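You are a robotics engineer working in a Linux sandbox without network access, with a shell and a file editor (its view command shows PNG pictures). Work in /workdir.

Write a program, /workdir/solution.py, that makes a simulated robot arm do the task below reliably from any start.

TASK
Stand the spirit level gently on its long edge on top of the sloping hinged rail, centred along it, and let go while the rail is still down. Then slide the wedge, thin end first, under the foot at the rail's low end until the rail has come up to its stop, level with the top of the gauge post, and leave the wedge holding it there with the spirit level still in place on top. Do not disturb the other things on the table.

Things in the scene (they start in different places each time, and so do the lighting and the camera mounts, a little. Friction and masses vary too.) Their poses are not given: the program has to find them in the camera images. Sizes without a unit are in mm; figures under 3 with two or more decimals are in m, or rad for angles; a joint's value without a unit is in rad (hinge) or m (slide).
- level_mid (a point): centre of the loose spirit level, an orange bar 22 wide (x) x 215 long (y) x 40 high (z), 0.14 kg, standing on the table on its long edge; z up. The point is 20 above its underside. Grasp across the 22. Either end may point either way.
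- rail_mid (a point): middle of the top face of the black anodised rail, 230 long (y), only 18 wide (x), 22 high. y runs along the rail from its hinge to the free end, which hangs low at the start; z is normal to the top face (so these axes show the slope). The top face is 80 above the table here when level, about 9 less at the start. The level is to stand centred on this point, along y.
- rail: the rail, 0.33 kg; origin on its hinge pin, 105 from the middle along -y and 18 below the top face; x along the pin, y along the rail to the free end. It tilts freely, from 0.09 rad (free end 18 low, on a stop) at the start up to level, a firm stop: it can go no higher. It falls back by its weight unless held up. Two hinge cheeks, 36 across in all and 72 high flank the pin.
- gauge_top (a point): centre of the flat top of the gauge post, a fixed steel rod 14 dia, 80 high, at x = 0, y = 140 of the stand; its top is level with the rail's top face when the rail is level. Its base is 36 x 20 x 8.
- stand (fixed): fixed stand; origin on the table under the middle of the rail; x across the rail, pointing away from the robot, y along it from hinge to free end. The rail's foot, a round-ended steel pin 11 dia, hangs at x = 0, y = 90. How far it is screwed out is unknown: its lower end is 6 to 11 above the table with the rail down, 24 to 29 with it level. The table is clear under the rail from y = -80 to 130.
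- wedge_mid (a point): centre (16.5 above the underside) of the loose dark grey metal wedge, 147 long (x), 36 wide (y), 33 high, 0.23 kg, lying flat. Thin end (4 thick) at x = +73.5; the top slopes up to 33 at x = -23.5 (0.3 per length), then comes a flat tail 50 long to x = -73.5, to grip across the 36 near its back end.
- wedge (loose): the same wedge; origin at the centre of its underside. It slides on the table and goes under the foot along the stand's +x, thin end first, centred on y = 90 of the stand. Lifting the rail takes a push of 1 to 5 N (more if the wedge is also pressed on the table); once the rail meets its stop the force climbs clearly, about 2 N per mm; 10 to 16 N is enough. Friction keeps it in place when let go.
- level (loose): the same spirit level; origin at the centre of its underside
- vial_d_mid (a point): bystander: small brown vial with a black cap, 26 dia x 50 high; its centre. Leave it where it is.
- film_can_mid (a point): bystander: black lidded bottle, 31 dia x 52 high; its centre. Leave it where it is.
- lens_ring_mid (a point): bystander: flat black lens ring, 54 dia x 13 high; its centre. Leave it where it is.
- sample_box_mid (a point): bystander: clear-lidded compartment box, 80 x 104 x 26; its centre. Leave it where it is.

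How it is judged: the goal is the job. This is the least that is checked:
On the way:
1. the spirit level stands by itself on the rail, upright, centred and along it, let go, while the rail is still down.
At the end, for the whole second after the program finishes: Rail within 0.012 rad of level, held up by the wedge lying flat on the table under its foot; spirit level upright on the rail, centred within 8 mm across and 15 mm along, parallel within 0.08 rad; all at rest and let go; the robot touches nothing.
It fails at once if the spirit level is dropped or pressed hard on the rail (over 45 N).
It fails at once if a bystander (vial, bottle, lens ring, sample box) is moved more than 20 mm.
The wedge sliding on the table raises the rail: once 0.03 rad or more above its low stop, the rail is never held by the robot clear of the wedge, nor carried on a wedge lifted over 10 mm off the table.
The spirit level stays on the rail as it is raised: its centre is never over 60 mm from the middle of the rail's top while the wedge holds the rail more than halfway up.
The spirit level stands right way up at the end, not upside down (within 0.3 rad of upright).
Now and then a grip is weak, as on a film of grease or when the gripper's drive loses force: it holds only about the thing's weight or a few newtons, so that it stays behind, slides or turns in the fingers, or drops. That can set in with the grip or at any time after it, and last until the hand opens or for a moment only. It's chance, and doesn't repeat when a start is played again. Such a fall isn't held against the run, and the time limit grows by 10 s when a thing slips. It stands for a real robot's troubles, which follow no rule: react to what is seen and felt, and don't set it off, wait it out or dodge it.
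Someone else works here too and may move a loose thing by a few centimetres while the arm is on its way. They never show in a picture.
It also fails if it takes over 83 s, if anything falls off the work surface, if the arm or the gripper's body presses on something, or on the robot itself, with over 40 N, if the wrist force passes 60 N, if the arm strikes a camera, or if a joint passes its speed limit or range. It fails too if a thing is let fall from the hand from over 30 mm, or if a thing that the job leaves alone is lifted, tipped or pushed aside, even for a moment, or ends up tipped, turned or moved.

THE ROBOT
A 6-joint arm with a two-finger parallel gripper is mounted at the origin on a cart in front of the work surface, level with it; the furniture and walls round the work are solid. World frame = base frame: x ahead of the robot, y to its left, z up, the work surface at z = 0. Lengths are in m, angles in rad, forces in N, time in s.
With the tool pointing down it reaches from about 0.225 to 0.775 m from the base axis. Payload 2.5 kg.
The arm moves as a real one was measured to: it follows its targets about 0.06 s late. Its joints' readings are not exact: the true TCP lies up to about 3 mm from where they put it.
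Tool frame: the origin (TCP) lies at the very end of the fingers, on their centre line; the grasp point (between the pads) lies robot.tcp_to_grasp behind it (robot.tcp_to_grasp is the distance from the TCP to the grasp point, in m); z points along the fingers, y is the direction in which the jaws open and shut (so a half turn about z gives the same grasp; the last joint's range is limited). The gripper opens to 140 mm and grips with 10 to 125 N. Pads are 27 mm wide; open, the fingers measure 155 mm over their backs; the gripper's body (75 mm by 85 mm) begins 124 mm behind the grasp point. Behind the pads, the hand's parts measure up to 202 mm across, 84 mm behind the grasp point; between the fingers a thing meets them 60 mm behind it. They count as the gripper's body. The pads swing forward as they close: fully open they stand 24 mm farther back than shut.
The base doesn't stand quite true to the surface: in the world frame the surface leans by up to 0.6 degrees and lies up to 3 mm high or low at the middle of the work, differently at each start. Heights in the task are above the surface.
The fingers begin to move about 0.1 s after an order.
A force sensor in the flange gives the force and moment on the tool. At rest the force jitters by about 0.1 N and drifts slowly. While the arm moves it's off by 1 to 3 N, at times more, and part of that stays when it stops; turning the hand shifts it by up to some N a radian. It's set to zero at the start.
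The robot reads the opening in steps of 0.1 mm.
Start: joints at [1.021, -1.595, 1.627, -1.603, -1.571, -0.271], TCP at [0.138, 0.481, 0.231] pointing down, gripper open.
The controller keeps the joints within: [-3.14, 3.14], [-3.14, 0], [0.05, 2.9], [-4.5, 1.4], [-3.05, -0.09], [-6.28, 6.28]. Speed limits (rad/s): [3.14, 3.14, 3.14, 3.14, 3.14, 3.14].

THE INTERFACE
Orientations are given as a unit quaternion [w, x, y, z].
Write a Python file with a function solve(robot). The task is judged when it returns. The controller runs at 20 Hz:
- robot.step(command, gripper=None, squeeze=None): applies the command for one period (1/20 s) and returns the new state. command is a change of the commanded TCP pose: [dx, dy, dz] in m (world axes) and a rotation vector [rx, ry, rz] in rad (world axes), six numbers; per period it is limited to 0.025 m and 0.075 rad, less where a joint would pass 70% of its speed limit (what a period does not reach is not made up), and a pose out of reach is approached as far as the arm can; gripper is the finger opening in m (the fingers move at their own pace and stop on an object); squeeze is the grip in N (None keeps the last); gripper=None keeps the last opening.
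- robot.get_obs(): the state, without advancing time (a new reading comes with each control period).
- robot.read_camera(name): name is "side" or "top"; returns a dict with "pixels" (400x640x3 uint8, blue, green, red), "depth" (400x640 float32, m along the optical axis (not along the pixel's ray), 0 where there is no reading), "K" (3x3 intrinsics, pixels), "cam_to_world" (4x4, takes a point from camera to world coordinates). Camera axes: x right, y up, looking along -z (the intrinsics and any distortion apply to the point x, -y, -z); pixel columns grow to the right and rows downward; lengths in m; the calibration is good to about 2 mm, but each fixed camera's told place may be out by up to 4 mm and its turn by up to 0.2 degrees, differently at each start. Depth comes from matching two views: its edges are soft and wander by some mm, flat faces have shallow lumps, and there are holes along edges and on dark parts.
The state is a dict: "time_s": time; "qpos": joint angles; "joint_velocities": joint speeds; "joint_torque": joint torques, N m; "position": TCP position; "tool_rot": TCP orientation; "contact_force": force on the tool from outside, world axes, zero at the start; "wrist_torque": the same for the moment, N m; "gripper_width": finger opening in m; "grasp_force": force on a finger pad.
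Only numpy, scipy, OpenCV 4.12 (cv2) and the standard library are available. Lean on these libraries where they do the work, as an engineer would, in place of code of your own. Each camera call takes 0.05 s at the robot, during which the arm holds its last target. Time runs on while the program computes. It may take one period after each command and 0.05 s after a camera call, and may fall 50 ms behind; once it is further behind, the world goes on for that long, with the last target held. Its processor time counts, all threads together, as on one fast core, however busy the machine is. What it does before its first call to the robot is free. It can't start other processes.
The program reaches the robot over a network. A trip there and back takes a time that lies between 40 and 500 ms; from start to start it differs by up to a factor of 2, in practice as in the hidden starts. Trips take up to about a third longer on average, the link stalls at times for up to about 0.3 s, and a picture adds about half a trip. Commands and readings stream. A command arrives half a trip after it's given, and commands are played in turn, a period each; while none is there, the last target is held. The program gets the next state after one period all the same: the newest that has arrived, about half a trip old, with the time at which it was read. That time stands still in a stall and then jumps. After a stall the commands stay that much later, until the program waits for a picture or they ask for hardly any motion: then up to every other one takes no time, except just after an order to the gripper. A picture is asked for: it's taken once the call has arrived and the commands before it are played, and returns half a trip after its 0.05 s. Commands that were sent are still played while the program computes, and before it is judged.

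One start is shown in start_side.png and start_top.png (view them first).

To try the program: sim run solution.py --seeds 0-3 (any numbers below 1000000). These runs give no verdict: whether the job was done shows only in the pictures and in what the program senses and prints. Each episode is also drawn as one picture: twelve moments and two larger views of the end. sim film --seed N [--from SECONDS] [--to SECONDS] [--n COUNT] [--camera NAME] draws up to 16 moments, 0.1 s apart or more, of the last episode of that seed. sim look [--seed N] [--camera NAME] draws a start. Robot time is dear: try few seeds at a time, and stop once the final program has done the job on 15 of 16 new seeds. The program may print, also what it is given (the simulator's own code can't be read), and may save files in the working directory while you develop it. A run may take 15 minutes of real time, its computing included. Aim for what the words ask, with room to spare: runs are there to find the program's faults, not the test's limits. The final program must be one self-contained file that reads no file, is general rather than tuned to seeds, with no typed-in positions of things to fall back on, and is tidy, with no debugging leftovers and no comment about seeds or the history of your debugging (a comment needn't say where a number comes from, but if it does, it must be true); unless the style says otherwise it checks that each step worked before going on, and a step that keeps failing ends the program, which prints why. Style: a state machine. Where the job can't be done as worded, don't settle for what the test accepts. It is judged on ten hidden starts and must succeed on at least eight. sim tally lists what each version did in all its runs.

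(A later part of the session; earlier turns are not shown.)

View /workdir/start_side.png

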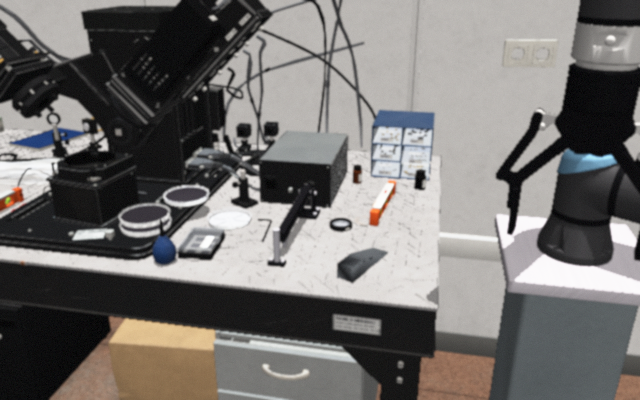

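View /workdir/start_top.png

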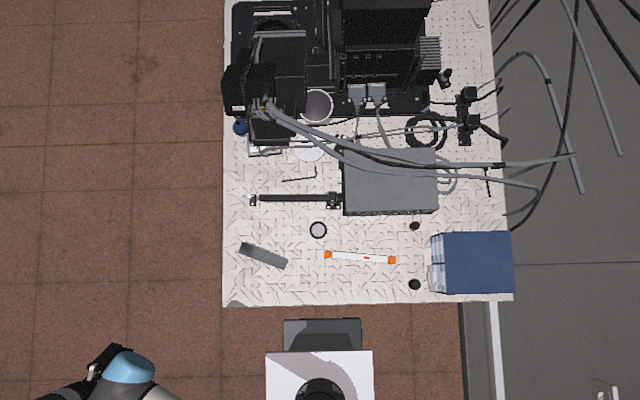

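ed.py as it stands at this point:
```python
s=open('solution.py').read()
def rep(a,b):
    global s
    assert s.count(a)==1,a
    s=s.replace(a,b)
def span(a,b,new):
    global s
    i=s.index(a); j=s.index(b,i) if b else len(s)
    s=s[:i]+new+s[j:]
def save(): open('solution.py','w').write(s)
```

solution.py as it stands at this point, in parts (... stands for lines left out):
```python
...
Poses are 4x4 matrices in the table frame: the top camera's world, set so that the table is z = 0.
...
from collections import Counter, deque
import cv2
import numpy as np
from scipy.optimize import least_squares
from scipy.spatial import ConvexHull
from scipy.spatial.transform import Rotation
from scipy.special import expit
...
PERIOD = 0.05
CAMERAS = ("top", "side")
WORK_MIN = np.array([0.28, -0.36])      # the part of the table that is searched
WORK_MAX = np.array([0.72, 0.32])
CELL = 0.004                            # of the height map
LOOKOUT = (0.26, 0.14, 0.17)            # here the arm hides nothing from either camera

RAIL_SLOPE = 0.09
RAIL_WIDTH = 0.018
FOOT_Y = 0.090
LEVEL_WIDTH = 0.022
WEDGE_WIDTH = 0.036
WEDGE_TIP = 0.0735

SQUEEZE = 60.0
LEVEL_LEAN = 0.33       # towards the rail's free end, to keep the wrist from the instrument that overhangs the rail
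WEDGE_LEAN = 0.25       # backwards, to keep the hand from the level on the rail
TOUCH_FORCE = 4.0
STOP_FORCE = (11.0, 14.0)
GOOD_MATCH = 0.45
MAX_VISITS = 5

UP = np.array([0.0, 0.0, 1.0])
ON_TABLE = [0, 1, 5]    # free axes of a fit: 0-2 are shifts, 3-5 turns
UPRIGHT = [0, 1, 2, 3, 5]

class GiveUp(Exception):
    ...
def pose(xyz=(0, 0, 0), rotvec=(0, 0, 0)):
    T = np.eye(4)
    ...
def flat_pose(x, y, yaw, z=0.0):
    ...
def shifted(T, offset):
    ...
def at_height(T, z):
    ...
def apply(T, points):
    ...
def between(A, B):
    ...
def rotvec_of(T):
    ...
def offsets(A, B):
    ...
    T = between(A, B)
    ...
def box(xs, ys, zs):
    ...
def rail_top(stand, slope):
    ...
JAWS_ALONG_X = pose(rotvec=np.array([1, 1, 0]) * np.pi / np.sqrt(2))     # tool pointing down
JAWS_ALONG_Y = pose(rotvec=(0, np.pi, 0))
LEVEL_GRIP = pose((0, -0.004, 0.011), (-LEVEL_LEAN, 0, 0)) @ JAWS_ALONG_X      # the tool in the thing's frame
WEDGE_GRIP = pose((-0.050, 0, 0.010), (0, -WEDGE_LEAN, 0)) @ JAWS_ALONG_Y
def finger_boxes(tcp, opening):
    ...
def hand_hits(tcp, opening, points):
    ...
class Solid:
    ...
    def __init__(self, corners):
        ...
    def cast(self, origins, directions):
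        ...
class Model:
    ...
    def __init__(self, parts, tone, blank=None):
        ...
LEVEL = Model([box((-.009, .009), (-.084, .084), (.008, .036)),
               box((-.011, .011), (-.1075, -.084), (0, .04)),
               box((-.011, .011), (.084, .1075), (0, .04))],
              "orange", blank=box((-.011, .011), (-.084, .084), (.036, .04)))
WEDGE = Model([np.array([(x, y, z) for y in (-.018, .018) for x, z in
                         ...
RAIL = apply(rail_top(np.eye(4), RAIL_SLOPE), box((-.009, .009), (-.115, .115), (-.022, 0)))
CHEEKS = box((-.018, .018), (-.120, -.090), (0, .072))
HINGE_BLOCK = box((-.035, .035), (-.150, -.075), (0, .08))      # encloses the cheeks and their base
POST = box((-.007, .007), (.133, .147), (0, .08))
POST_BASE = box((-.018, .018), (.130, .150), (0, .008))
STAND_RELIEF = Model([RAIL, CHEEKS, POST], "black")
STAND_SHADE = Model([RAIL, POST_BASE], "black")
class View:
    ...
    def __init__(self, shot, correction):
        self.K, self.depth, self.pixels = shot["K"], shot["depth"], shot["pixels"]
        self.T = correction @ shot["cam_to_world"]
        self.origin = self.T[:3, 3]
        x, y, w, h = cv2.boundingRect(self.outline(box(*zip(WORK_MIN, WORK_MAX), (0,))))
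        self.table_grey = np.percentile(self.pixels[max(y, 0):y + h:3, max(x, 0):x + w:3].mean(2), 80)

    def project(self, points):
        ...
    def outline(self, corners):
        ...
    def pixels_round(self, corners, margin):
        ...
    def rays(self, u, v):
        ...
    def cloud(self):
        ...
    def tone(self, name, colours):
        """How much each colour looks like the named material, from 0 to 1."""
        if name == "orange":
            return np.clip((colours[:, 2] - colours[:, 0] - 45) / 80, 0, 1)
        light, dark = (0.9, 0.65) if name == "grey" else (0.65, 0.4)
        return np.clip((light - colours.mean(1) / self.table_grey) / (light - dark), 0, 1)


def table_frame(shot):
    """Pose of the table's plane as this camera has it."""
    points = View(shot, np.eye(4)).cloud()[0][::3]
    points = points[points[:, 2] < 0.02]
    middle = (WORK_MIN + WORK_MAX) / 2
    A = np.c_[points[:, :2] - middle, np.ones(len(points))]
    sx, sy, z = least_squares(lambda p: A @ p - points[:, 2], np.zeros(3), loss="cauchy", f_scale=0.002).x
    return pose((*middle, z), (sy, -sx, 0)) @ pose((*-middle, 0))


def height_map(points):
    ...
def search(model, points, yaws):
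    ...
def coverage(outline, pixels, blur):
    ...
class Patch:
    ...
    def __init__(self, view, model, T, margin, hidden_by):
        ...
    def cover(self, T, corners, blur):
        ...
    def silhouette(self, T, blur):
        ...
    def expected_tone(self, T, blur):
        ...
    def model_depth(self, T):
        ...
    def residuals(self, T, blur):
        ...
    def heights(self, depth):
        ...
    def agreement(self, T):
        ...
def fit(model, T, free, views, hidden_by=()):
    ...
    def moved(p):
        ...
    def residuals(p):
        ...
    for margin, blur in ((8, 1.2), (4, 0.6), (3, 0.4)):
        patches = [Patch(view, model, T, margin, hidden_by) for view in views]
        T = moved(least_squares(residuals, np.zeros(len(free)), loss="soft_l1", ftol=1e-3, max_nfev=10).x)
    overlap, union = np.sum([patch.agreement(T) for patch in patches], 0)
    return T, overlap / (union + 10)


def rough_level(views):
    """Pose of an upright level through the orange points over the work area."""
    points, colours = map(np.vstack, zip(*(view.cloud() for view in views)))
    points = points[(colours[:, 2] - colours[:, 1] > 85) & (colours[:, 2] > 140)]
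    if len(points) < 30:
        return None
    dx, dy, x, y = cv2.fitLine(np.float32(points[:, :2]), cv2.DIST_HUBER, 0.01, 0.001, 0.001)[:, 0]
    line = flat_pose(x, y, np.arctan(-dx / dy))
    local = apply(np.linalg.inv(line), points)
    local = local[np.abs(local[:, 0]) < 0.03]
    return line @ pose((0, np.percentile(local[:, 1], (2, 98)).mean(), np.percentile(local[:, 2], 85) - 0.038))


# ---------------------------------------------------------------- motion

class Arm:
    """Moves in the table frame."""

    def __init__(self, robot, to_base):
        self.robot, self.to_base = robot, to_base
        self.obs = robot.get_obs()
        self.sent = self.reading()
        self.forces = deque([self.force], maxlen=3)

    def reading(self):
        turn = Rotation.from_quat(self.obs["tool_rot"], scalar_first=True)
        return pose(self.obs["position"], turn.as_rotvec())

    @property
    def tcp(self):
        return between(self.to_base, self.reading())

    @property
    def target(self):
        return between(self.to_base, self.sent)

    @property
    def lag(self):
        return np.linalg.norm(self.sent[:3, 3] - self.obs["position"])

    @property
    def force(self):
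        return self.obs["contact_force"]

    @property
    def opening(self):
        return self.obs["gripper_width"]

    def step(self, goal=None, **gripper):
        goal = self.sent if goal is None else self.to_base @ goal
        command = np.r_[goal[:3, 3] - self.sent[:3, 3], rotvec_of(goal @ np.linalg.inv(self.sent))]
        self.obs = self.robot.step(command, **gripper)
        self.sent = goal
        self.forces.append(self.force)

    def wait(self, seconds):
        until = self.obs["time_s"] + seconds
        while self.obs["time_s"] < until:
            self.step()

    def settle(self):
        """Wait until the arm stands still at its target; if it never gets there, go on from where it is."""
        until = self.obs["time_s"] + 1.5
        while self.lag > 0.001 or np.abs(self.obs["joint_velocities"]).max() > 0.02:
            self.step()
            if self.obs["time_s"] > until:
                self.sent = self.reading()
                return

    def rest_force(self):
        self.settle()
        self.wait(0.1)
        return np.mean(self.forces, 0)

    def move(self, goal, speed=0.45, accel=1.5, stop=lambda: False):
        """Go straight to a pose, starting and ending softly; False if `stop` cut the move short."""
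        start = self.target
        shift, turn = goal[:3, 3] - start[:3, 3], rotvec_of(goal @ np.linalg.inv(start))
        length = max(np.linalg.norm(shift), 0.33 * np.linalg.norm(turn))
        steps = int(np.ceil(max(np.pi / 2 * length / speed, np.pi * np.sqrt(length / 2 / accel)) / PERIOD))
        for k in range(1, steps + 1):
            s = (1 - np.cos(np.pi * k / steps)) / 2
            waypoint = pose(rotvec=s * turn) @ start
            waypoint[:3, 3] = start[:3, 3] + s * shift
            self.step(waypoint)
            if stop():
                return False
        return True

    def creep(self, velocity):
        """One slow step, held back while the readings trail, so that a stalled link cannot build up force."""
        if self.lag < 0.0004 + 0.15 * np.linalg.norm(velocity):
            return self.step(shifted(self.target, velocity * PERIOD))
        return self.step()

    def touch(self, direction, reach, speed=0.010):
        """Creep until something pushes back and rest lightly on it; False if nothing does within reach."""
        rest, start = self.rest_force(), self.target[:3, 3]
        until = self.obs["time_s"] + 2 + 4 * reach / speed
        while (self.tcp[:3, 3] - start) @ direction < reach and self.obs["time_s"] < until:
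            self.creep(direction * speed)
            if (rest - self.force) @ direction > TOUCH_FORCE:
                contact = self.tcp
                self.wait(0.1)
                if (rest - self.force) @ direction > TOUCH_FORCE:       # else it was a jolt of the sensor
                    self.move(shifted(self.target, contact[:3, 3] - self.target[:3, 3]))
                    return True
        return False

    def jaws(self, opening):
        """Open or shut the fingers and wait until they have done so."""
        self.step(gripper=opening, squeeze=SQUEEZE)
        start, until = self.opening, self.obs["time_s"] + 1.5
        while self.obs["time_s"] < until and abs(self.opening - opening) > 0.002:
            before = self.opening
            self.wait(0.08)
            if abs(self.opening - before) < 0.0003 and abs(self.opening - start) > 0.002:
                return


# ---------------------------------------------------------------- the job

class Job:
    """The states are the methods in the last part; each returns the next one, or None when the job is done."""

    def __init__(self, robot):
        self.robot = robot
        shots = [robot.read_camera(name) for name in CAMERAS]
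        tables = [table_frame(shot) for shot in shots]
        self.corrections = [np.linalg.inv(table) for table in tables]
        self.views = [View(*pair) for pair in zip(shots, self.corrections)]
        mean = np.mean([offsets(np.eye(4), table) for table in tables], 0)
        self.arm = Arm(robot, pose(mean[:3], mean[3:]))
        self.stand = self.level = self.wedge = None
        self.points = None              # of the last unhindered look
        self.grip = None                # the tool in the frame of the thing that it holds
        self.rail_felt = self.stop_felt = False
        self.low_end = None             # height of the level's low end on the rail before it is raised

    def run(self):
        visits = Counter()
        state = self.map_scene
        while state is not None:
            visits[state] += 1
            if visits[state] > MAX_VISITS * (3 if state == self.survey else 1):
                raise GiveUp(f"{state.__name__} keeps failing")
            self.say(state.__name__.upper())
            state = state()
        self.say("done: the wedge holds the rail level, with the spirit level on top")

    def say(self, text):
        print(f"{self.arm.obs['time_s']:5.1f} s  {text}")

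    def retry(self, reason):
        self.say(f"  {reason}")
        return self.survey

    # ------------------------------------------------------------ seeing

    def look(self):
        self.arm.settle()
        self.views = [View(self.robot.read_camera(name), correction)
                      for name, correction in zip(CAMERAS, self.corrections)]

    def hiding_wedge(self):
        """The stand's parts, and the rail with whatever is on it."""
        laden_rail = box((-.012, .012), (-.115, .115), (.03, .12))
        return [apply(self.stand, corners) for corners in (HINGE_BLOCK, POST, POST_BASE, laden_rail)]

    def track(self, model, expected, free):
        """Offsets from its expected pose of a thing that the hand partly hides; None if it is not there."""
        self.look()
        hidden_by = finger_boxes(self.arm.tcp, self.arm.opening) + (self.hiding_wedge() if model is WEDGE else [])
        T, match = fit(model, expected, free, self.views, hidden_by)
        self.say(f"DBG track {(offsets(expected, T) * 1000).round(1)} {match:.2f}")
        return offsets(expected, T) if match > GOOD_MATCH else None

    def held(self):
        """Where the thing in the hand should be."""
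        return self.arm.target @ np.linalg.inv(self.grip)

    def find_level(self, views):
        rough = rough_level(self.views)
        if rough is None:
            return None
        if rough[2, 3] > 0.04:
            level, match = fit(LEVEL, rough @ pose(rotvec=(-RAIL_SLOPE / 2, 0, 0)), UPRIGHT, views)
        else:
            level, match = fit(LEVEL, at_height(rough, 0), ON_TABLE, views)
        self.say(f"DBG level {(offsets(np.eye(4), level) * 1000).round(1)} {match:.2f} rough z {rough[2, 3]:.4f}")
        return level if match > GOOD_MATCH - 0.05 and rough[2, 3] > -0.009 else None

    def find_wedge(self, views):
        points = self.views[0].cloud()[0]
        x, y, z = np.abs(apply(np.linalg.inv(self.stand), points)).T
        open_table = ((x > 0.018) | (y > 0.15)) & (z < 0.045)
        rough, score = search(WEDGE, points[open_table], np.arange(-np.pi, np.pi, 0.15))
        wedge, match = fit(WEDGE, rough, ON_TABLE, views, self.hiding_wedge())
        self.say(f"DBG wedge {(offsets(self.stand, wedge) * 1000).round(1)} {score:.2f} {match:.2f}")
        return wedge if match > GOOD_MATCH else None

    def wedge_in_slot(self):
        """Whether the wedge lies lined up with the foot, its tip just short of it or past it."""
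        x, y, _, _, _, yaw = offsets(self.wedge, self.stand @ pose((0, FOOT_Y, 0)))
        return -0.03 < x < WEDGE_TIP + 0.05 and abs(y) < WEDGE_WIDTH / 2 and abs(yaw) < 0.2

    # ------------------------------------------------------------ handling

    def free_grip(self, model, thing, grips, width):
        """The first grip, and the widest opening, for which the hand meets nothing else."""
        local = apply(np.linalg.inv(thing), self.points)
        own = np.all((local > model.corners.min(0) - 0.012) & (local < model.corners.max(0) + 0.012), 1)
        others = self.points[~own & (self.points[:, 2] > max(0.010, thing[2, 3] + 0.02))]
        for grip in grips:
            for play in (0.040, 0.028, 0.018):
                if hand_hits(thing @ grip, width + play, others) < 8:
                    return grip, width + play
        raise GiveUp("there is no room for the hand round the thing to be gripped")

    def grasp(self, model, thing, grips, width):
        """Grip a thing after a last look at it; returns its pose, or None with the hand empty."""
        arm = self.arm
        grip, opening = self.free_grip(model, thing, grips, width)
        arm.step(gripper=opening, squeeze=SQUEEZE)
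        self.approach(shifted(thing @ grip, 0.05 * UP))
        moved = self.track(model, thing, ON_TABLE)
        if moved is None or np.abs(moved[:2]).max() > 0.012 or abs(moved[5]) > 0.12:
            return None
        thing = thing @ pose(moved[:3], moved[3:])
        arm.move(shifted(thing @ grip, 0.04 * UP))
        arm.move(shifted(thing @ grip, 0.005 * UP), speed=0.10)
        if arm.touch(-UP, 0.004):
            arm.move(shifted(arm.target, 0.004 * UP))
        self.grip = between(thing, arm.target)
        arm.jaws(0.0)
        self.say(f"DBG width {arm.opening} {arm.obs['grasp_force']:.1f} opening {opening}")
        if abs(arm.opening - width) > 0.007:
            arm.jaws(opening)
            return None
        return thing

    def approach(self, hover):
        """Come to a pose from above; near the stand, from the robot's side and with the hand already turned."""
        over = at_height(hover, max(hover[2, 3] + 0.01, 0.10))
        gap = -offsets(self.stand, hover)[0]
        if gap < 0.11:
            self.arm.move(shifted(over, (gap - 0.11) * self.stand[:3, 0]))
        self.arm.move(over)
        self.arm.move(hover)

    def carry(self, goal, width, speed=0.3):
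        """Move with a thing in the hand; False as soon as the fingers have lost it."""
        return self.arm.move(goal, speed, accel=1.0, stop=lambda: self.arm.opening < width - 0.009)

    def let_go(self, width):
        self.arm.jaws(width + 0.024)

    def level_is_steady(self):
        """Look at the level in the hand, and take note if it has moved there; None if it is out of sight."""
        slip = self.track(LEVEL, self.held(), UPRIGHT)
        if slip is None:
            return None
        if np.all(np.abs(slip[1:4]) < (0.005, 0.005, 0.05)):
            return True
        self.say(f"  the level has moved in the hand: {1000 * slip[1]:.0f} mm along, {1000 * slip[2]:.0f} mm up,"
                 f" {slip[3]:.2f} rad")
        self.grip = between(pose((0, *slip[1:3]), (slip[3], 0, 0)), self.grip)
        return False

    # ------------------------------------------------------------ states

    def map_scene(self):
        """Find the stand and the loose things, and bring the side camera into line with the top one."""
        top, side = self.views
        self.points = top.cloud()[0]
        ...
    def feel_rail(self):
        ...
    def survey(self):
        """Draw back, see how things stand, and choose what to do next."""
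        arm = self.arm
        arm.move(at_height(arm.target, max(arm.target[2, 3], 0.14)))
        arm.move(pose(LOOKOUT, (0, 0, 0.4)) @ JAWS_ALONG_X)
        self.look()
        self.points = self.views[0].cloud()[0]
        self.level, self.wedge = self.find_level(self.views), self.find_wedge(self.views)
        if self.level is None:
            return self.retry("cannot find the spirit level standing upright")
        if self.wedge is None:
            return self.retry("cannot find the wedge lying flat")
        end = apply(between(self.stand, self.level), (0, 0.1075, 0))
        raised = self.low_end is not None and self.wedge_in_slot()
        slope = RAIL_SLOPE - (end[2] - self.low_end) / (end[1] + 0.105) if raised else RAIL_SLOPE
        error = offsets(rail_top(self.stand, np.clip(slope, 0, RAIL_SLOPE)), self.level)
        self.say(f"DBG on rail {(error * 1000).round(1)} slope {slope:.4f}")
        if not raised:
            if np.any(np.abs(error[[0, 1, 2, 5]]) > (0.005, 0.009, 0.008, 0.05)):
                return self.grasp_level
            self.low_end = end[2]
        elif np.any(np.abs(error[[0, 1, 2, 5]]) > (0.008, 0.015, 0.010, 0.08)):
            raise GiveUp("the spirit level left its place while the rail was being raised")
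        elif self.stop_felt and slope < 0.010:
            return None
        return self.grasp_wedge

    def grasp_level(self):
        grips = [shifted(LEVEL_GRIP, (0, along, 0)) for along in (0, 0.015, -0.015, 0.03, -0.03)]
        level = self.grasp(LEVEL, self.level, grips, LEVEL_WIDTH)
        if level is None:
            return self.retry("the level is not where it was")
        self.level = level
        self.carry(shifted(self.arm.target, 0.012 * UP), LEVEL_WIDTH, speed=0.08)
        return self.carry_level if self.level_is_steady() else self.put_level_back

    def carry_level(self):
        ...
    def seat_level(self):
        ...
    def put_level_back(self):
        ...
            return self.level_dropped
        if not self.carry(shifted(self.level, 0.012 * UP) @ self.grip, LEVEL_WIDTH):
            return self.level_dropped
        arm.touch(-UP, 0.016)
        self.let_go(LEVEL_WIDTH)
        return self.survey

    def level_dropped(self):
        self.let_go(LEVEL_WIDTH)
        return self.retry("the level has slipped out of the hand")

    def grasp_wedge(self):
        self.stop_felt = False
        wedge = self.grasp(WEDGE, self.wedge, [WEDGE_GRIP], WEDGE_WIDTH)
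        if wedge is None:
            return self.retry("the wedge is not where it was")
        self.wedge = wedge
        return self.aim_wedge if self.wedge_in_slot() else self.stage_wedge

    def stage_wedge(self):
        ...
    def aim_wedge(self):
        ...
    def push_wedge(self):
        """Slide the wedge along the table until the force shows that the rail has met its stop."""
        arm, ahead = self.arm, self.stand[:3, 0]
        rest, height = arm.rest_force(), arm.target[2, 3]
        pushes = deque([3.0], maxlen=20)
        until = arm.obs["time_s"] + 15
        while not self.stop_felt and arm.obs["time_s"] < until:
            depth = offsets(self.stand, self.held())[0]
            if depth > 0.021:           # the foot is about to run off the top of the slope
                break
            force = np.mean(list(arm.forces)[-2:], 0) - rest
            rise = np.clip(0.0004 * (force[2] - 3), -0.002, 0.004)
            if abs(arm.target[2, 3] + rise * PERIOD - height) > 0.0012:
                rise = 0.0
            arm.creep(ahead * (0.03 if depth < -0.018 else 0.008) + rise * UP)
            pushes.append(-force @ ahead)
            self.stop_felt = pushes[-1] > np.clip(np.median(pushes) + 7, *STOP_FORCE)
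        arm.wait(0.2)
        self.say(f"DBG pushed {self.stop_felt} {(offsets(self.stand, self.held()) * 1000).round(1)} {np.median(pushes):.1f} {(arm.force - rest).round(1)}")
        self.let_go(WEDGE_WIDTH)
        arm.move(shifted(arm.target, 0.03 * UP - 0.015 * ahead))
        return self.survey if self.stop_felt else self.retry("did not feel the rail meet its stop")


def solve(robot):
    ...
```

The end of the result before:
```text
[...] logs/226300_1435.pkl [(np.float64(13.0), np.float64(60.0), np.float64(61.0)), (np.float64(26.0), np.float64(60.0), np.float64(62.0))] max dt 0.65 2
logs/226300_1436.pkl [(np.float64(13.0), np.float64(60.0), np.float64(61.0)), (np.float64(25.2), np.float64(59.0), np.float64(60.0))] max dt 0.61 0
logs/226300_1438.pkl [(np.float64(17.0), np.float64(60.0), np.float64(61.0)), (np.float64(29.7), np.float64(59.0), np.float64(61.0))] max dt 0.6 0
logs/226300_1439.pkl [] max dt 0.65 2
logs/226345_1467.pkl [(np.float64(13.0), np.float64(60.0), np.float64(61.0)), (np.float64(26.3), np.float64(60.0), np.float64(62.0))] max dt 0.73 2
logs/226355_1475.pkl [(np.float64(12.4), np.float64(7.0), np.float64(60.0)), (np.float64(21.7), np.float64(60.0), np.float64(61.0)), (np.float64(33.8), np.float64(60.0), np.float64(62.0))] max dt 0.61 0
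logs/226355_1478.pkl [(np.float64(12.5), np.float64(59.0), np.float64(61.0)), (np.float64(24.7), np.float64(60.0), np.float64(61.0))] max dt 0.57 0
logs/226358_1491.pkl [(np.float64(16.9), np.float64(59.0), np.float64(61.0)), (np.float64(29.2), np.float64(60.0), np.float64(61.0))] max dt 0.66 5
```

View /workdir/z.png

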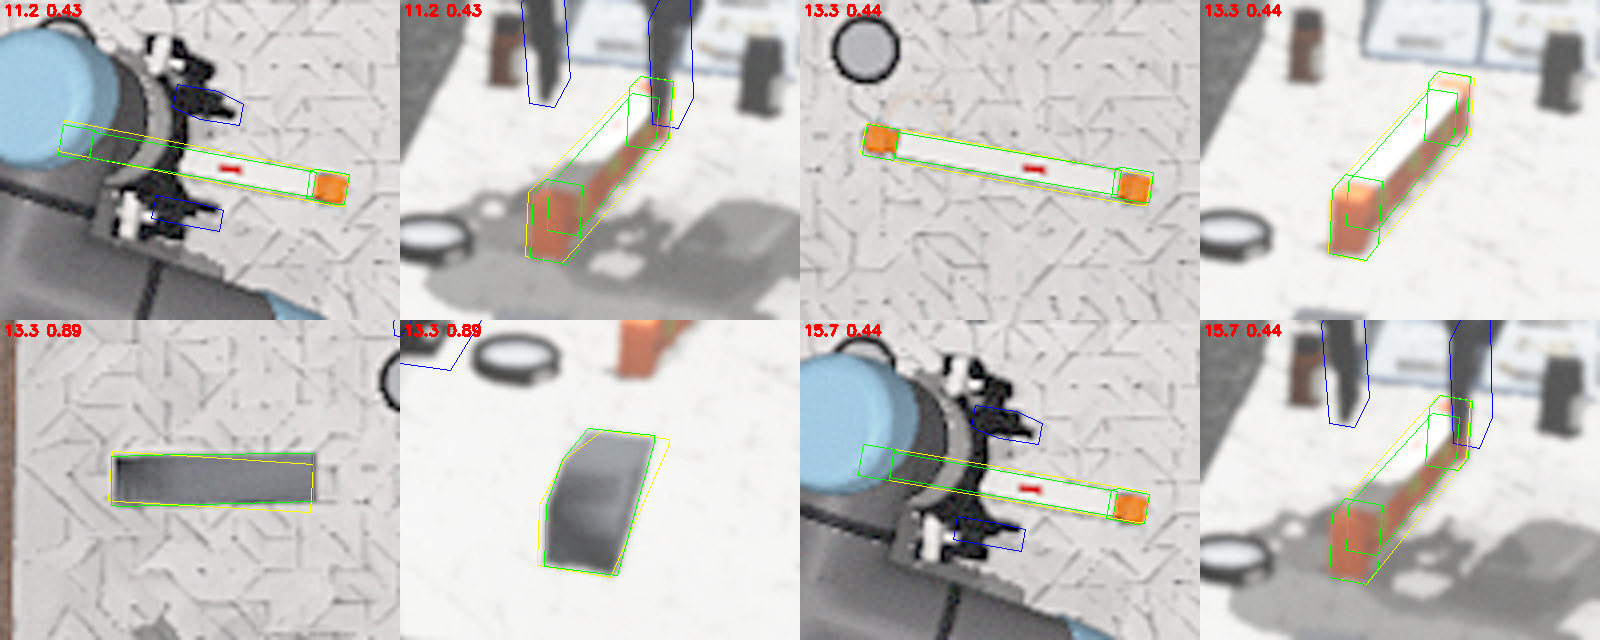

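```bash
cd /workdir; python3 - <<'E'
from ed import *
rep('''        self.table_grey = np.percentile(self.pixels[max(y, 0):y + h:3, max(x, 0):x + w:3].mean(2), 80)
''','''        colours = self.pixels[max(y, 0):y + h:3, max(x, 0):x + w:3].reshape(-1, 3).astype(float)
        grey = colours.mean(1)
        self.table_colour = np.median(colours[grey >= np.percentile(grey, 60)], 0)
''')
span('        if name == "orange":','def table_frame','''        if name == "orange":
            warmth = (colours - self.table_colour) @ (-1, 0, 1)
            full = max(np.sort(warmth)[-40:].mean(), 70)
            return np.clip((warmth / full - 0.15) / 0.45, 0, 1)
        light, dark = (0.9, 0.65) if name == "grey" else (0.65, 0.4)
        return np.clip((light - colours.mean(1) / self.table_colour.mean()) / (light - dark), 0, 1)


''')
rep('def rough_level(views)','def rough_level(view)')
span('    points, colours = map(np.vstack','    if len(points) < 30','''    points, colours = view.cloud()
    points = points[view.tone("orange", colours) == 1]
''')
rep('GOOD_MATCH = 0.45','GOOD_MATCH = 0.4')
span('    def find_level(self','    def find_wedge','''    def find_level(self, views):
        """Pose of the level if it is the right way up, on the table or on something."""
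        rough = rough_level(self.views[0])
        if rough is None or rough[2, 3] < -0.009:
            return None
        if rough[2, 3] < 0.007:
            level, match = fit(LEVEL, at_height(rough, 0), ON_TABLE, views)
        else:
            level, match = fit(LEVEL, rough @ pose(rotvec=(-RAIL_SLOPE / 2, 0, 0)), UPRIGHT, views)
        self.say(f"DBG level {(offsets(np.eye(4), level) * 1000).round(1)} {match:.2f} rough z {rough[2, 3]:.4f}")
        return level if match > GOOD_MATCH else None

''')
span('    def wedge_in_slot','    # ------------------------------------------------------------ handling','''    def foot_on_wedge(self):
        """The foot's place along and across the wedge, and the turn between them."""
        return offsets(self.wedge, self.stand @ pose((0, FOOT_Y, 0)))[[0, 1, 5]]

''')
rep('''        return self.aim_wedge if self.wedge_in_slot() else self.stage_wedge''','''        along, across, turn = self.foot_on_wedge()
        lined_up = -0.03 < along < WEDGE_TIP + 0.05 and abs(across) < WEDGE_WIDTH / 2 and abs(turn) < 0.2
        return self.aim_wedge if lined_up else self.stage_wedge''')
rep('''        raised = self.low_end is not None and self.wedge_in_slot()
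''','''        along, across, _ = self.foot_on_wedge()
        raised = self.low_end is not None and abs(along) < WEDGE_TIP and abs(across) < WEDGE_WIDTH / 2 + 0.005
''')
span('        over = at_height(hover','    def carry(','''        arm = self.arm
        if np.linalg.norm(hover[:2, 3] - arm.target[:2, 3]) > 0.02:
            over = at_height(hover, max(hover[2, 3] + 0.01, 0.10))
            gap = -offsets(self.stand, hover)[0]
            if gap < 0.11:
                arm.move(shifted(over, (gap - 0.11) * self.stand[:3, 0]))
            arm.move(over)
        arm.move(hover)

''')
rep('''    def step(self, goal=None''','''    @property
    def firm(self):
        return self.obs["grasp_force"] > SQUEEZE / 2

    def step(self, goal=None''')
span('    def level_is_steady','    # ------------------------------------------------------------ states','''    def level_slip(self):
        """How far the level's ends have moved in the hand since the last look; takes note of its new place there."""
        slip = self.track(LEVEL, self.held(), UPRIGHT)
        if slip is None:
            return np.inf
        if np.all(np.abs(slip[1:4]) < (0.005, 0.005, 0.05)):        # within the cameras' error
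            return 0.0
        self.say(f"  the level has moved in the hand: {1000 * slip[1]:.0f} mm along, {1000 * slip[2]:.0f} mm up,"
                 f" {slip[3]:.2f} rad")
        self.grip = between(pose((0, *slip[1:3]), (slip[3], 0, 0)), self.grip)
        return np.hypot(slip[1], abs(slip[2]) + LEVEL_END * abs(slip[3]))

    def set_level_down(self, place):
        """Lower the level from just above a place until it is felt to stand there, and let go."""
        if not self.arm.touch(-UP, self.held()[2, 3] - place[2, 3] + 0.005):
            self.say("  did not feel the level come to rest")
        self.say(f"DBG contact {(offsets(place, self.held()) * 1000).round(1)}")
        self.arm.wait(0.15)
        self.let_go(LEVEL_WIDTH)

''')
rep('LEVEL_WIDTH = 0.022\n','LEVEL_WIDTH = 0.022\nLEVEL_END = 0.1075\n')
rep('(0, 0.1075, 0))\n        along','(0, LEVEL_END, 0))\n        along')
span('        return self.carry_level if self.level_is_steady()','    def level_dropped','''        return self.carry_level if self.level_slip() == 0 and self.arm.firm else self.put_level_back

    def carry_level(self):
        """Bring the level over the rail, with a look at it before it passes the rail's edge."""
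        over = shifted(rail_top(self.stand, RAIL_SLOPE), 0.024 * UP)
        if self.level[2, 3] < 0.04:
            gate = shifted(over, -0.11 * self.stand[:3, 0])
            for goal in (shifted(self.level, 0.062 * UP), gate):
                if not self.carry(goal @ self.grip, LEVEL_WIDTH):
                    return self.level_dropped
            if self.level_slip() > 0.014:
                return self.put_level_back
        return self.seat_level if self.carry(over @ self.grip, LEVEL_WIDTH) else self.level_dropped

    def seat_level(self):
        seat = rail_top(self.stand, RAIL_SLOPE)
        if self.arm.firm:
            slip = self.level_slip()
            if slip == 0:
                self.arm.move(shifted(seat, 0.012 * UP) @ self.grip, speed=0.06)
            elif slip < np.inf:
                self.arm.move(at_height(seat, max(self.held()[2, 3], seat[2, 3] + 0.004)) @ self.grip, speed=0.1)
        self.set_level_down(seat)
        return self.survey

    def put_level_back(self):
        """Set a level that is slipping down where it came from, to grip it afresh."""
        self.say("  the grip does not hold")
        if np.linalg.norm(self.held()[:2, 3] - self.level[:2, 3]) > 0.04:
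            for height in (0.062, 0.02):
                if not self.carry(shifted(self.level, height * UP) @ self.grip, LEVEL_WIDTH):
                    return self.level_dropped
        self.set_level_down(self.level)
        return self.grasp_level

''')
rep('while not self.stop_felt and arm.obs["time_s"] < until:','while not self.stop_felt and arm.firm and arm.obs["time_s"] < until:')
save()
E
cat > t6.py <<'E'
import pickle,glob
from solution import *
np.set_printoptions(suppress=True,linewidth=200)
rng=np.random.default_rng(0)
M={'orange':LEVEL,'grey':WEDGE}
R={k:[] for k in M};P={k:[] for k in M};ro=[];inh=[]
for fn in sorted(glob.glob('logs/2263*')+glob.glob('logs/2261*')):
  L=pickle.load(open(fn,'rb'))
  for n,tone,T0,free,Ts,hid,(T,match) in L['fits']:
    if tone=='black': continue
    sh=[L['shots'][n-2+(0 if Tc[2,3]>1 else 1)][2] for Tc in Ts]
    V=[View(s,Tc@np.linalg.inv(s['cam_to_world'])) for s,Tc in zip(sh,Ts)]
    A,m=fit(M[tone],T0,free,V,hid);R[tone].append(np.r_[m,offsets(T,A)*1000])
    if tone=='orange' and hid and len(free)==5: inh.append(offsets(T0,A)*1000)
    if tone=='orange' and not hid and Ts[0][2,3]>1: ro.append(offsets(A,rough_level(V[0]))*1000)
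    if len(hid) in(2,6):
      for _ in range(3):
        if len(free)==3: a=rng.uniform(0,7);r=rng.uniform(.012,.045);d=flat_pose(r*np.cos(a),r*np.sin(a),rng.normal()*.12)
        else: d=pose((0,rng.normal()*.008,rng.uniform(0,.025)),(rng.normal()*.15,0,0))
        B,mb=fit(M[tone],A@d,free,V,hid);e=offsets(A,B);o=offsets(A@d,B)
        P[tone].append((len(free),mb,np.linalg.norm(e[:3])+.08*np.linalg.norm(e[3:]),np.abs(o[:2]).max()<.012 and abs(o[5])<.12))
for k in M:
    r=np.array(R[k]);p=np.array(P[k]);print(k,'match pct',np.percentile(r[:,0],(0,5,50)).round(2),'change max',abs(r[:,1:]).max(0).round(1))
    for nf in (3,5):
        q=p[p[:,0]==nf]
        if len(q): bad=q[:,2]>.006;print(' free',nf,len(q),'unconverged',bad.sum(),'of which accepted',q[bad&(q[:,1]>.4)].round(3).tolist())
print('rough',np.min(ro,0).round(1),np.max(ro,0).round(1));print('inhand',np.sort(inh,0)[[0,1,2,-2,-1]].round(1))
for fn,t in (('226159_1285',9.8),('226159_1279',2.3),('226300_1436',10.1),('226300_1438',9.5),('226358_1491',2.3)):
    L=pickle.load(open(f'logs/{fn}.pkl','rb'));lv=[f for f in L['fits'] if f[1]=='orange'][0][6][0][:3,3]+(0,0,.02)
    o=min((o for c,k,o in L['obs']),key=lambda o:abs(o['time_s']-t));print(t,(o['position']-lv).round(3),np.linalg.norm(o['position']-lv).round(3))
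E
OMP_NUM_THREADS=1 python3 t6.py
```

```text
orange match pct [0.54 0.56 0.7 ] change max [ 1.   1.3  1.5  8.2  0.1 17.1]
 free 3 63 unconverged 12 of which accepted [[3.0, 0.487, 0.048, 0.0], [3.0, 0.582, 0.008, 0.0], [3.0, 0.472, 0.042, 1.0], [3.0, 0.437, 0.031, 1.0], [3.0, 0.484, 0.045, 0.0]]
 free 5 102 unconverged 3 of which accepted [[5.0, 0.668, 0.023, 1.0], [5.0, 0.657, 0.024, 1.0], [5.0, 0.625, 0.028, 1.0]]
grey match pct [0.79 0.82 0.86] change max [0.  0.  0.  0.  0.  0.2]
 free 3 69 unconverged 0 of which accepted []
rough [ -2.7  -2.2  -1.1 -12.9  -0.4 -19.8] [ 0.2  4.1  9.1 82.8  0.8  8.5]
inhand [[ -0.1  -1.4 -12.5  -2.3  -0.2  -9.7]
 [  0.4  -1.   -3.8   0.8  -0.1  -6.9]
 [  0.7  -0.7  -2.7   1.   -0.1  -1.6]
 [  3.9   1.8   0.7  44.1   0.   22. ]
 [  4.    1.9   1.3  47.8   0.   25. ]]
9.8 [0.023 0.139 0.088] 0.167
2.3 [-0.02   0.27   0.111] 0.292
10.1 [0.034 0.143 0.102] 0.179
9.5 [0.037 0.127 0.087] 0.158
2.3 [0.016 0.233 0.114] 0.26
```

```bash
cd /workdir; python3 - <<'E'
from ed import *
rep('np.abs(moved[:2]).max() > 0.012 or abs(moved[5]) > 0.12','np.abs(moved[:2]).max() > 0.007 or abs(moved[5]) > 0.08')
rep('''        if np.all(np.abs(slip[1:4]) < (0.005, 0.005, 0.05)):        # within the cameras' error
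''','''        near_end = slip[2] + LEVEL_END * slip[3]                    # seen best, by the side camera
        if np.all(np.abs([slip[1], near_end, slip[3]]) < (0.005, 0.005, 0.08)):
''')
rep('GOOD_MATCH = 0.4','GOOD_MATCH = 0.45')
save()
E
cat >> t6.py <<'E'
h=np.array(inh);print('near end',np.sort(h[:,2]+.1075*h[:,3]).round(1))
E
sed -i 's/range(3):/range(0):/; s/for nf in (3,5)/for nf in ()/' t6.py; OMP_NUM_THREADS=1 python3 t6.py | tail -4
cat > inject.txt <<'E'

# ---- fault injection: briefly relax the fingers, FAULT = (state, steps after entry, steps long, opening)
_st=_Log.step; _say=Job.say; _F=dict(n=None,used=False)
def _s(self,t):
    _say(self,t)
    if t==FAULT[0] and not _F['used']: _F.update(n=0,used=True)
Job.say=_s
def _step(s,c,**k):
    if _F['n'] is not None:
        _F['n']+=1
        if _F['n']==FAULT[1]: k=dict(gripper=FAULT[3]); print('INJECT')
        if _F['n']==FAULT[1]+FAULT[2]: k=dict(gripper=0.0); _F['n']=None
    return _st(s,c,**k)
_Log.step=_step
E
mk(){ (cat solution.py wrap.txt inject.txt; echo "FAULT=$2") > $1; }
mk f1.py "('PUSH_WEDGE',70,30,0.040)"; mk f2.py "('CARRY_LEVEL',18,6,0.026)"; mk f3.py "('SEAT_LEVEL',1,2,0.0235)"
sim run f1.py --seeds 7 > f1.txt; sim run f2.py --seeds 14 > f2.txt; sim run f3.py --seeds 15 > f3.txt; cat f1.txt f2.txt f3.txt | grep -v "DBG wedge"
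```

```text
9.5 [0.037 0.127 0.087] 0.158
2.3 [0.016 0.233 0.114] 0.26
near end [-10.7  -0.9  -0.3  -0.2  -0.1   0.2   0.3   0.3   0.4   0.6   0.7   0.7   0.7   0.7   0.7   0.7   0.8   0.8   0.9   0.9   1.    1.1   1.1   1.4   1.5   1.5   1.9   2.    2.1   2.2   2.2   2.3   2.4
   2.6]
seed 7: ran (64.51 s, 2.25 s of it while the program computed)
  peaks (forces smoothed over 0.04 s; joint_speed as a share of its limit): {'wrist_N': 21.94, 'joint_speed': 0.43}
  printed:
    LOG logs/226625_1684.pkl
      0.2 s  MAP_SCENE
      0.2 s  DBG stand [593.3  75.8   0.    0.    0.  -38.4] 0.88 0.79
      0.2 s  DBG level [ 429.7 -116.6    0.     0.     0.  -208. ] 0.55 rough z -0.0003
      0.2 s  DBG shift [[1.9, 3.3, 0.0], [1.6, 1.0, 0.0]]
      0.2 s  FEEL_RAIL
      8.2 s  DBG sides [ 0.0188 -0.0137]
      9.5 s  GRASP_LEVEL
     11.0 s  DBG track [-0.4  0.3  0.   0.   0.   1.1] 0.78
     13.4 s  DBG width 0.019089000000000002 59.8 opening 0.062
     13.8 s  DBG track [  3.3   0.5 -13.6  19.1  -0.   15.5] 0.77
     13.8 s    the level has moved in the hand: 0 mm along, -14 mm up, 0.02 rad
     13.8 s  PUT_LEVEL_BACK
     13.8 s    the grip does not hold
     14.7 s    did not feel the level come to rest
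     14.7 s  DBG contact [-0.   0.5 -6.6 19.1 -0.   0. ]
     15.2 s  GRASP_LEVEL
     15.8 s  DBG track [ 2.4 -0.1  0.   0.   0.   6.2] 0.78
     18.1 s  DBG width 0.019089000000000002 59.9 opening 0.062
     18.5 s  DBG track [ 3.1  0.4 -2.  18.6  0.  16.7] 0.78
     18.5 s  CARRY_LEVEL
     20.6 s  DBG track [ 2.4  0.4 -0.4 12.  -0.1 10.6] 0.75
     21.7 s  SEAT_LEVEL
     21.9 s  DBG track [ 2.5  0.4  0.  10.7 -0.1 22.2] 0.79
     24.3 s  DBG contact [ 0.1 -0.   0.2  0.   0.   0. ]
     24.8 s  SURVEY
     26.6 s  DBG level [596.3  75.6  70.8 -80.2   1.2 -19.2] 0.64 rough z 0.0793
     26.6 s  DBG on rail [ 3.  -1.3  0.2  9.8 -1.2 19.1] slope 0.0900
     26.6 s  GRASP_WEDGE
     28.7 s  DBG track [-1.1 -0.3  0.   0.  -0.  -4.1] 0.85
     31.0 s  DBG width 0.033734 60.3 opening 0.076
     31.0 s  STAGE_WEDGE
     35.2 s  DBG landed True 0.0056
     35.6 s    the wedge has slipped in the hand
     35.6 s  SURVEY
     37.8 s  DBG level [596.2  75.5  70.8 -80.6   1.5 -19.6] 0.64 rough z 0.0773
     37.8 s  DBG on rail [ 3.  -1.3  0.2  9.4 -0.9 18.7] slope 0.0900
     37.8 s  GRASP_WEDGE
     40.3 s  DBG track [-2.2 -0.1  0.   0.   0.  -6.8] 0.86
     42.6 s  DBG width 0.033734 61.1 opening 0.076
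     42.6 s  AIM_WEDGE
     42.6 s  DBG track [  1.3   1.2   0.   -0.   -0.  -15.9] 0.83
     43.0 s  PUSH_WEDGE
    INJECT
     47.0 s  DBG pushed False [-16.6  90.   -0.3   0.   -0.   -0. ] 3.7 [-0.3 -1.  -4.3]
     47.6 s    did not feel the rail meet its stop
     47.6 s  SURVEY
     49.8 s  DBG level [596.4  74.6  75.5 -36.2   0.8 -18.1] 0.66 rough z 0.0787
     49.8 s  DBG on rail [ 3.2 -1.8  0.2  9.2 -0.3 20.3] slope 0.0453
     49.8 s  GRASP_WEDGE
     52.7 s  DBG track [-0.8 -0.3  0.   0.   0.   0.4] 0.92
     55.0 s  DBG width 0.033633 61.6 opening 0.076
     55.0 s  AIM_WEDGE
     55.0 s  DBG track [ 0.1  0.3  0.   0.  -0.   0.4] 0.89
     55.4 s  PUSH_WEDGE
     59.7 s  DBG pushed True [12.1 90.   0.3  0.  -0.  -0. ] 3.5 [-10.6  -0.4   5.6]
     60.4 s  SURVEY
     62.5 s  DBG level [596.1  74.5  80.4   8.9   0.  -18.6] 0.67 rough z 0.0809
     62.5 s  DBG on rail [ 2.9 -1.2  0.4  8.9  0.2 19.8] slope -0.0010
     62.5 s  done: the wedge holds the rail level, with the spirit level on top
seed 7 drawn, picture: /workdir/pics/film_21_7.png
1 run
seed 14: ran (44.08 s, 1.21 s of it while the program computed)
  peaks (forces smoothed over 0.04 s; joint_speed as a share of its limit): {'wrist_N': 16.02, 'joint_speed': 0.54}
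  printed:
    LOG logs/226706_1712.pkl
      0.3 s  MAP_SCENE
      0.3 s  DBG stand [616.1  72.5   0.    0.    0.  -75.5] 0.87 0.80
      0.3 s  DBG level [ 422.7 -119.8    0.     0.     0.   241.3] 0.57 rough z 0.0023
      0.3 s  DBG shift [[-6.1, 8.8, 0.0], [-4.5, 5.3, 0.0]]
      0.3 s  FEEL_RAIL
      8.0 s  DBG sides [ 0.0164 -0.0157]
      9.3 s  GRASP_LEVEL
     10.8 s  DBG track [ 0.5  0.2  0.   0.   0.  -8.3] 0.73
     13.2 s  DBG width 0.018988 60.1 opening 0.062
     13.6 s  DBG track [ 1.3  1.  -0.9 26.9 -0.  -4.1] 0.76
     13.6 s  CARRY_LEVEL
    INJECT
     15.3 s  LEVEL_DROPPED
     15.8 s    the level has slipped out of the hand
     15.8 s  SURVEY
     17.3 s  DBG level [458.  -43.9   0.    0.    0.   84.5] 0.60 rough z 0.0064
     17.3 s  DBG on rail [-148.9 -122.3  -81.8   89.8   -7.2  159.9] slope 0.0900
     17.3 s  GRASP_LEVEL
     19.5 s  DBG track [-0.3  0.3  0.   0.   0.   0. ] 0.62
     22.0 s  DBG width 0.01919 60.5 opening 0.062
     22.4 s  DBG track [ 0.3  2.4  3.  42.6 -0.   3.8] 0.77
     22.4 s    the level has moved in the hand: 2 mm along, 3 mm up, 0.04 rad
     22.4 s  PUT_LEVEL_BACK
     22.4 s    the grip does not hold
     24.4 s  DBG contact [ 0.2  2.2  2.9 42.6  0.   0. ]
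     24.9 s  GRASP_LEVEL
     25.5 s  DBG track [ 0.7 -0.2  0.   0.   0.   3.1] 0.63
     27.9 s  DBG width 0.01919 60.5 opening 0.062
     28.3 s  DBG track [ 0.3  2.4  2.9 42.4 -0.   3. ] 0.77
     28.3 s    the level has moved in the hand: 2 mm along, 3 mm up, 0.04 rad
     28.3 s  PUT_LEVEL_BACK
     28.3 s    the grip does not hold
     30.3 s  DBG contact [ 0.2  2.3  2.8 42.4 -0.  -0. ]
     30.8 s  GRASP_LEVEL
     31.5 s  DBG track [ 0.6 -0.   0.   0.   0.   3.5] 0.64
     33.9 s  DBG width 0.01919 60.5 opening 0.062
     34.3 s  DBG track [ 0.4  2.5  3.  40.6 -0.   4.1] 0.77
     34.3 s    the level has moved in the hand: 2 mm along, 3 mm up, 0.04 rad
     34.3 s  PUT_LEVEL_BACK
     34.3 s    the grip does not hold
     36.2 s  DBG contact [ 0.2  2.3  2.9 40.6  0.   0. ]
     36.7 s  GRASP_LEVEL
     37.4 s  DBG track [ 0.7 -0.2  0.   0.   0.   4. ] 0.63
     39.8 s  DBG width 0.01919 60.6 opening 0.062
     40.2 s  DBG track [ 0.3  2.2  2.8 39.7 -0.   3.4] 0.77
     40.2 s    the level has moved in the hand: 2 mm along, 3 mm up, 0.04 rad
     40.2 s  PUT_LEVEL_BACK
     40.2 s    the grip does not hold
     42.2 s  DBG contact [ 0.1  2.1  2.7 39.7  0.   0. ]
    Giving up: grasp_level keeps failing
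seed 14 drawn, picture: /workdir/pics/film_22_14.png
1 run
seed 15: ran (41.78 s, 1.46 s of it while the program computed)
  peaks (forces smoothed over 0.04 s; joint_speed as a share of its limit): {'wrist_N': 20.18, 'joint_speed': 0.48}
  printed:
    LOG logs/226756_1731.pkl
      0.2 s  MAP_SCENE
      0.2 s  DBG stand [611.8  68.7   0.    0.    0.  -77.3] 0.89 0.81
      0.2 s  DBG level [ 418.1 -163.4    0.     0.     0.  -275.9] 0.55 rough z 0.0007
      0.2 s  DBG shift [[4.1, -2.8, 0.0], [2.6, -3.4, 0.0]]
      0.2 s  FEEL_RAIL
      8.3 s  DBG sides [ 0.0225 -0.0102]
      9.6 s  GRASP_LEVEL
     11.2 s  DBG track [-0.7  0.2  0.   0.   0.   4. ] 0.76
     13.3 s  DBG width 0.018887 60.6 opening 0.062
     13.7 s  DBG track [ 1.4  0.7 -0.3  7.4 -0.  20.3] 0.76
     13.7 s  CARRY_LEVEL
     16.0 s  DBG track [ 2.8  0.7 -0.2 26.5 -0.2 24.4] 0.74
     17.0 s  SEAT_LEVEL
    INJECT
     17.2 s  DBG track [  2.2   2.6 -23.1   5.6   0.1  23.5] 0.74
     17.2 s    the level has moved in the hand: 3 mm along, -23 mm up, 0.01 rad
     18.5 s  DBG contact [-0.  -0.1  1.   0.   0.   0. ]
     19.0 s  SURVEY
     20.8 s  DBG level [613.5  68.3  70.1 -76.1   3.3 -66.1] 0.67 rough z 0.0755
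     20.8 s  DBG on rail [ 1.7 -1.4 -0.5 13.8 -0.1 11.2] slope 0.0900
     20.8 s  GRASP_WEDGE
     22.8 s  DBG track [-0.7 -0.5  0.   0.  -0.   1.4] 0.87
     24.9 s  DBG width 0.033532 60.6 opening 0.076
     24.9 s  STAGE_WEDGE
     30.0 s  DBG landed True 0.0004
     30.0 s  AIM_WEDGE
     30.1 s  DBG track [  5.6   5.3  -0.    0.    0.  -20.8] 0.86
     30.6 s  PUSH_WEDGE
     37.1 s  DBG pushed True [ 8.1 90.   1.1  0.  -0.  -0. ] 4.3 [-18.    0.6  10.9]
     37.8 s  SURVEY
     39.9 s  DBG level [613.5  66.3  79.5  10.4  -0.1 -64.9] 0.70 rough z 0.0805
     39.9 s  DBG on rail [ 1.9 -2.2 -0.4 11.5  0.3 12.4] slope 0.0012
     39.9 s  done: the wedge holds the rail level, with the spirit level on top
seed 15 drawn, picture: /workdir/pics/film_23_15.png
1 run
```

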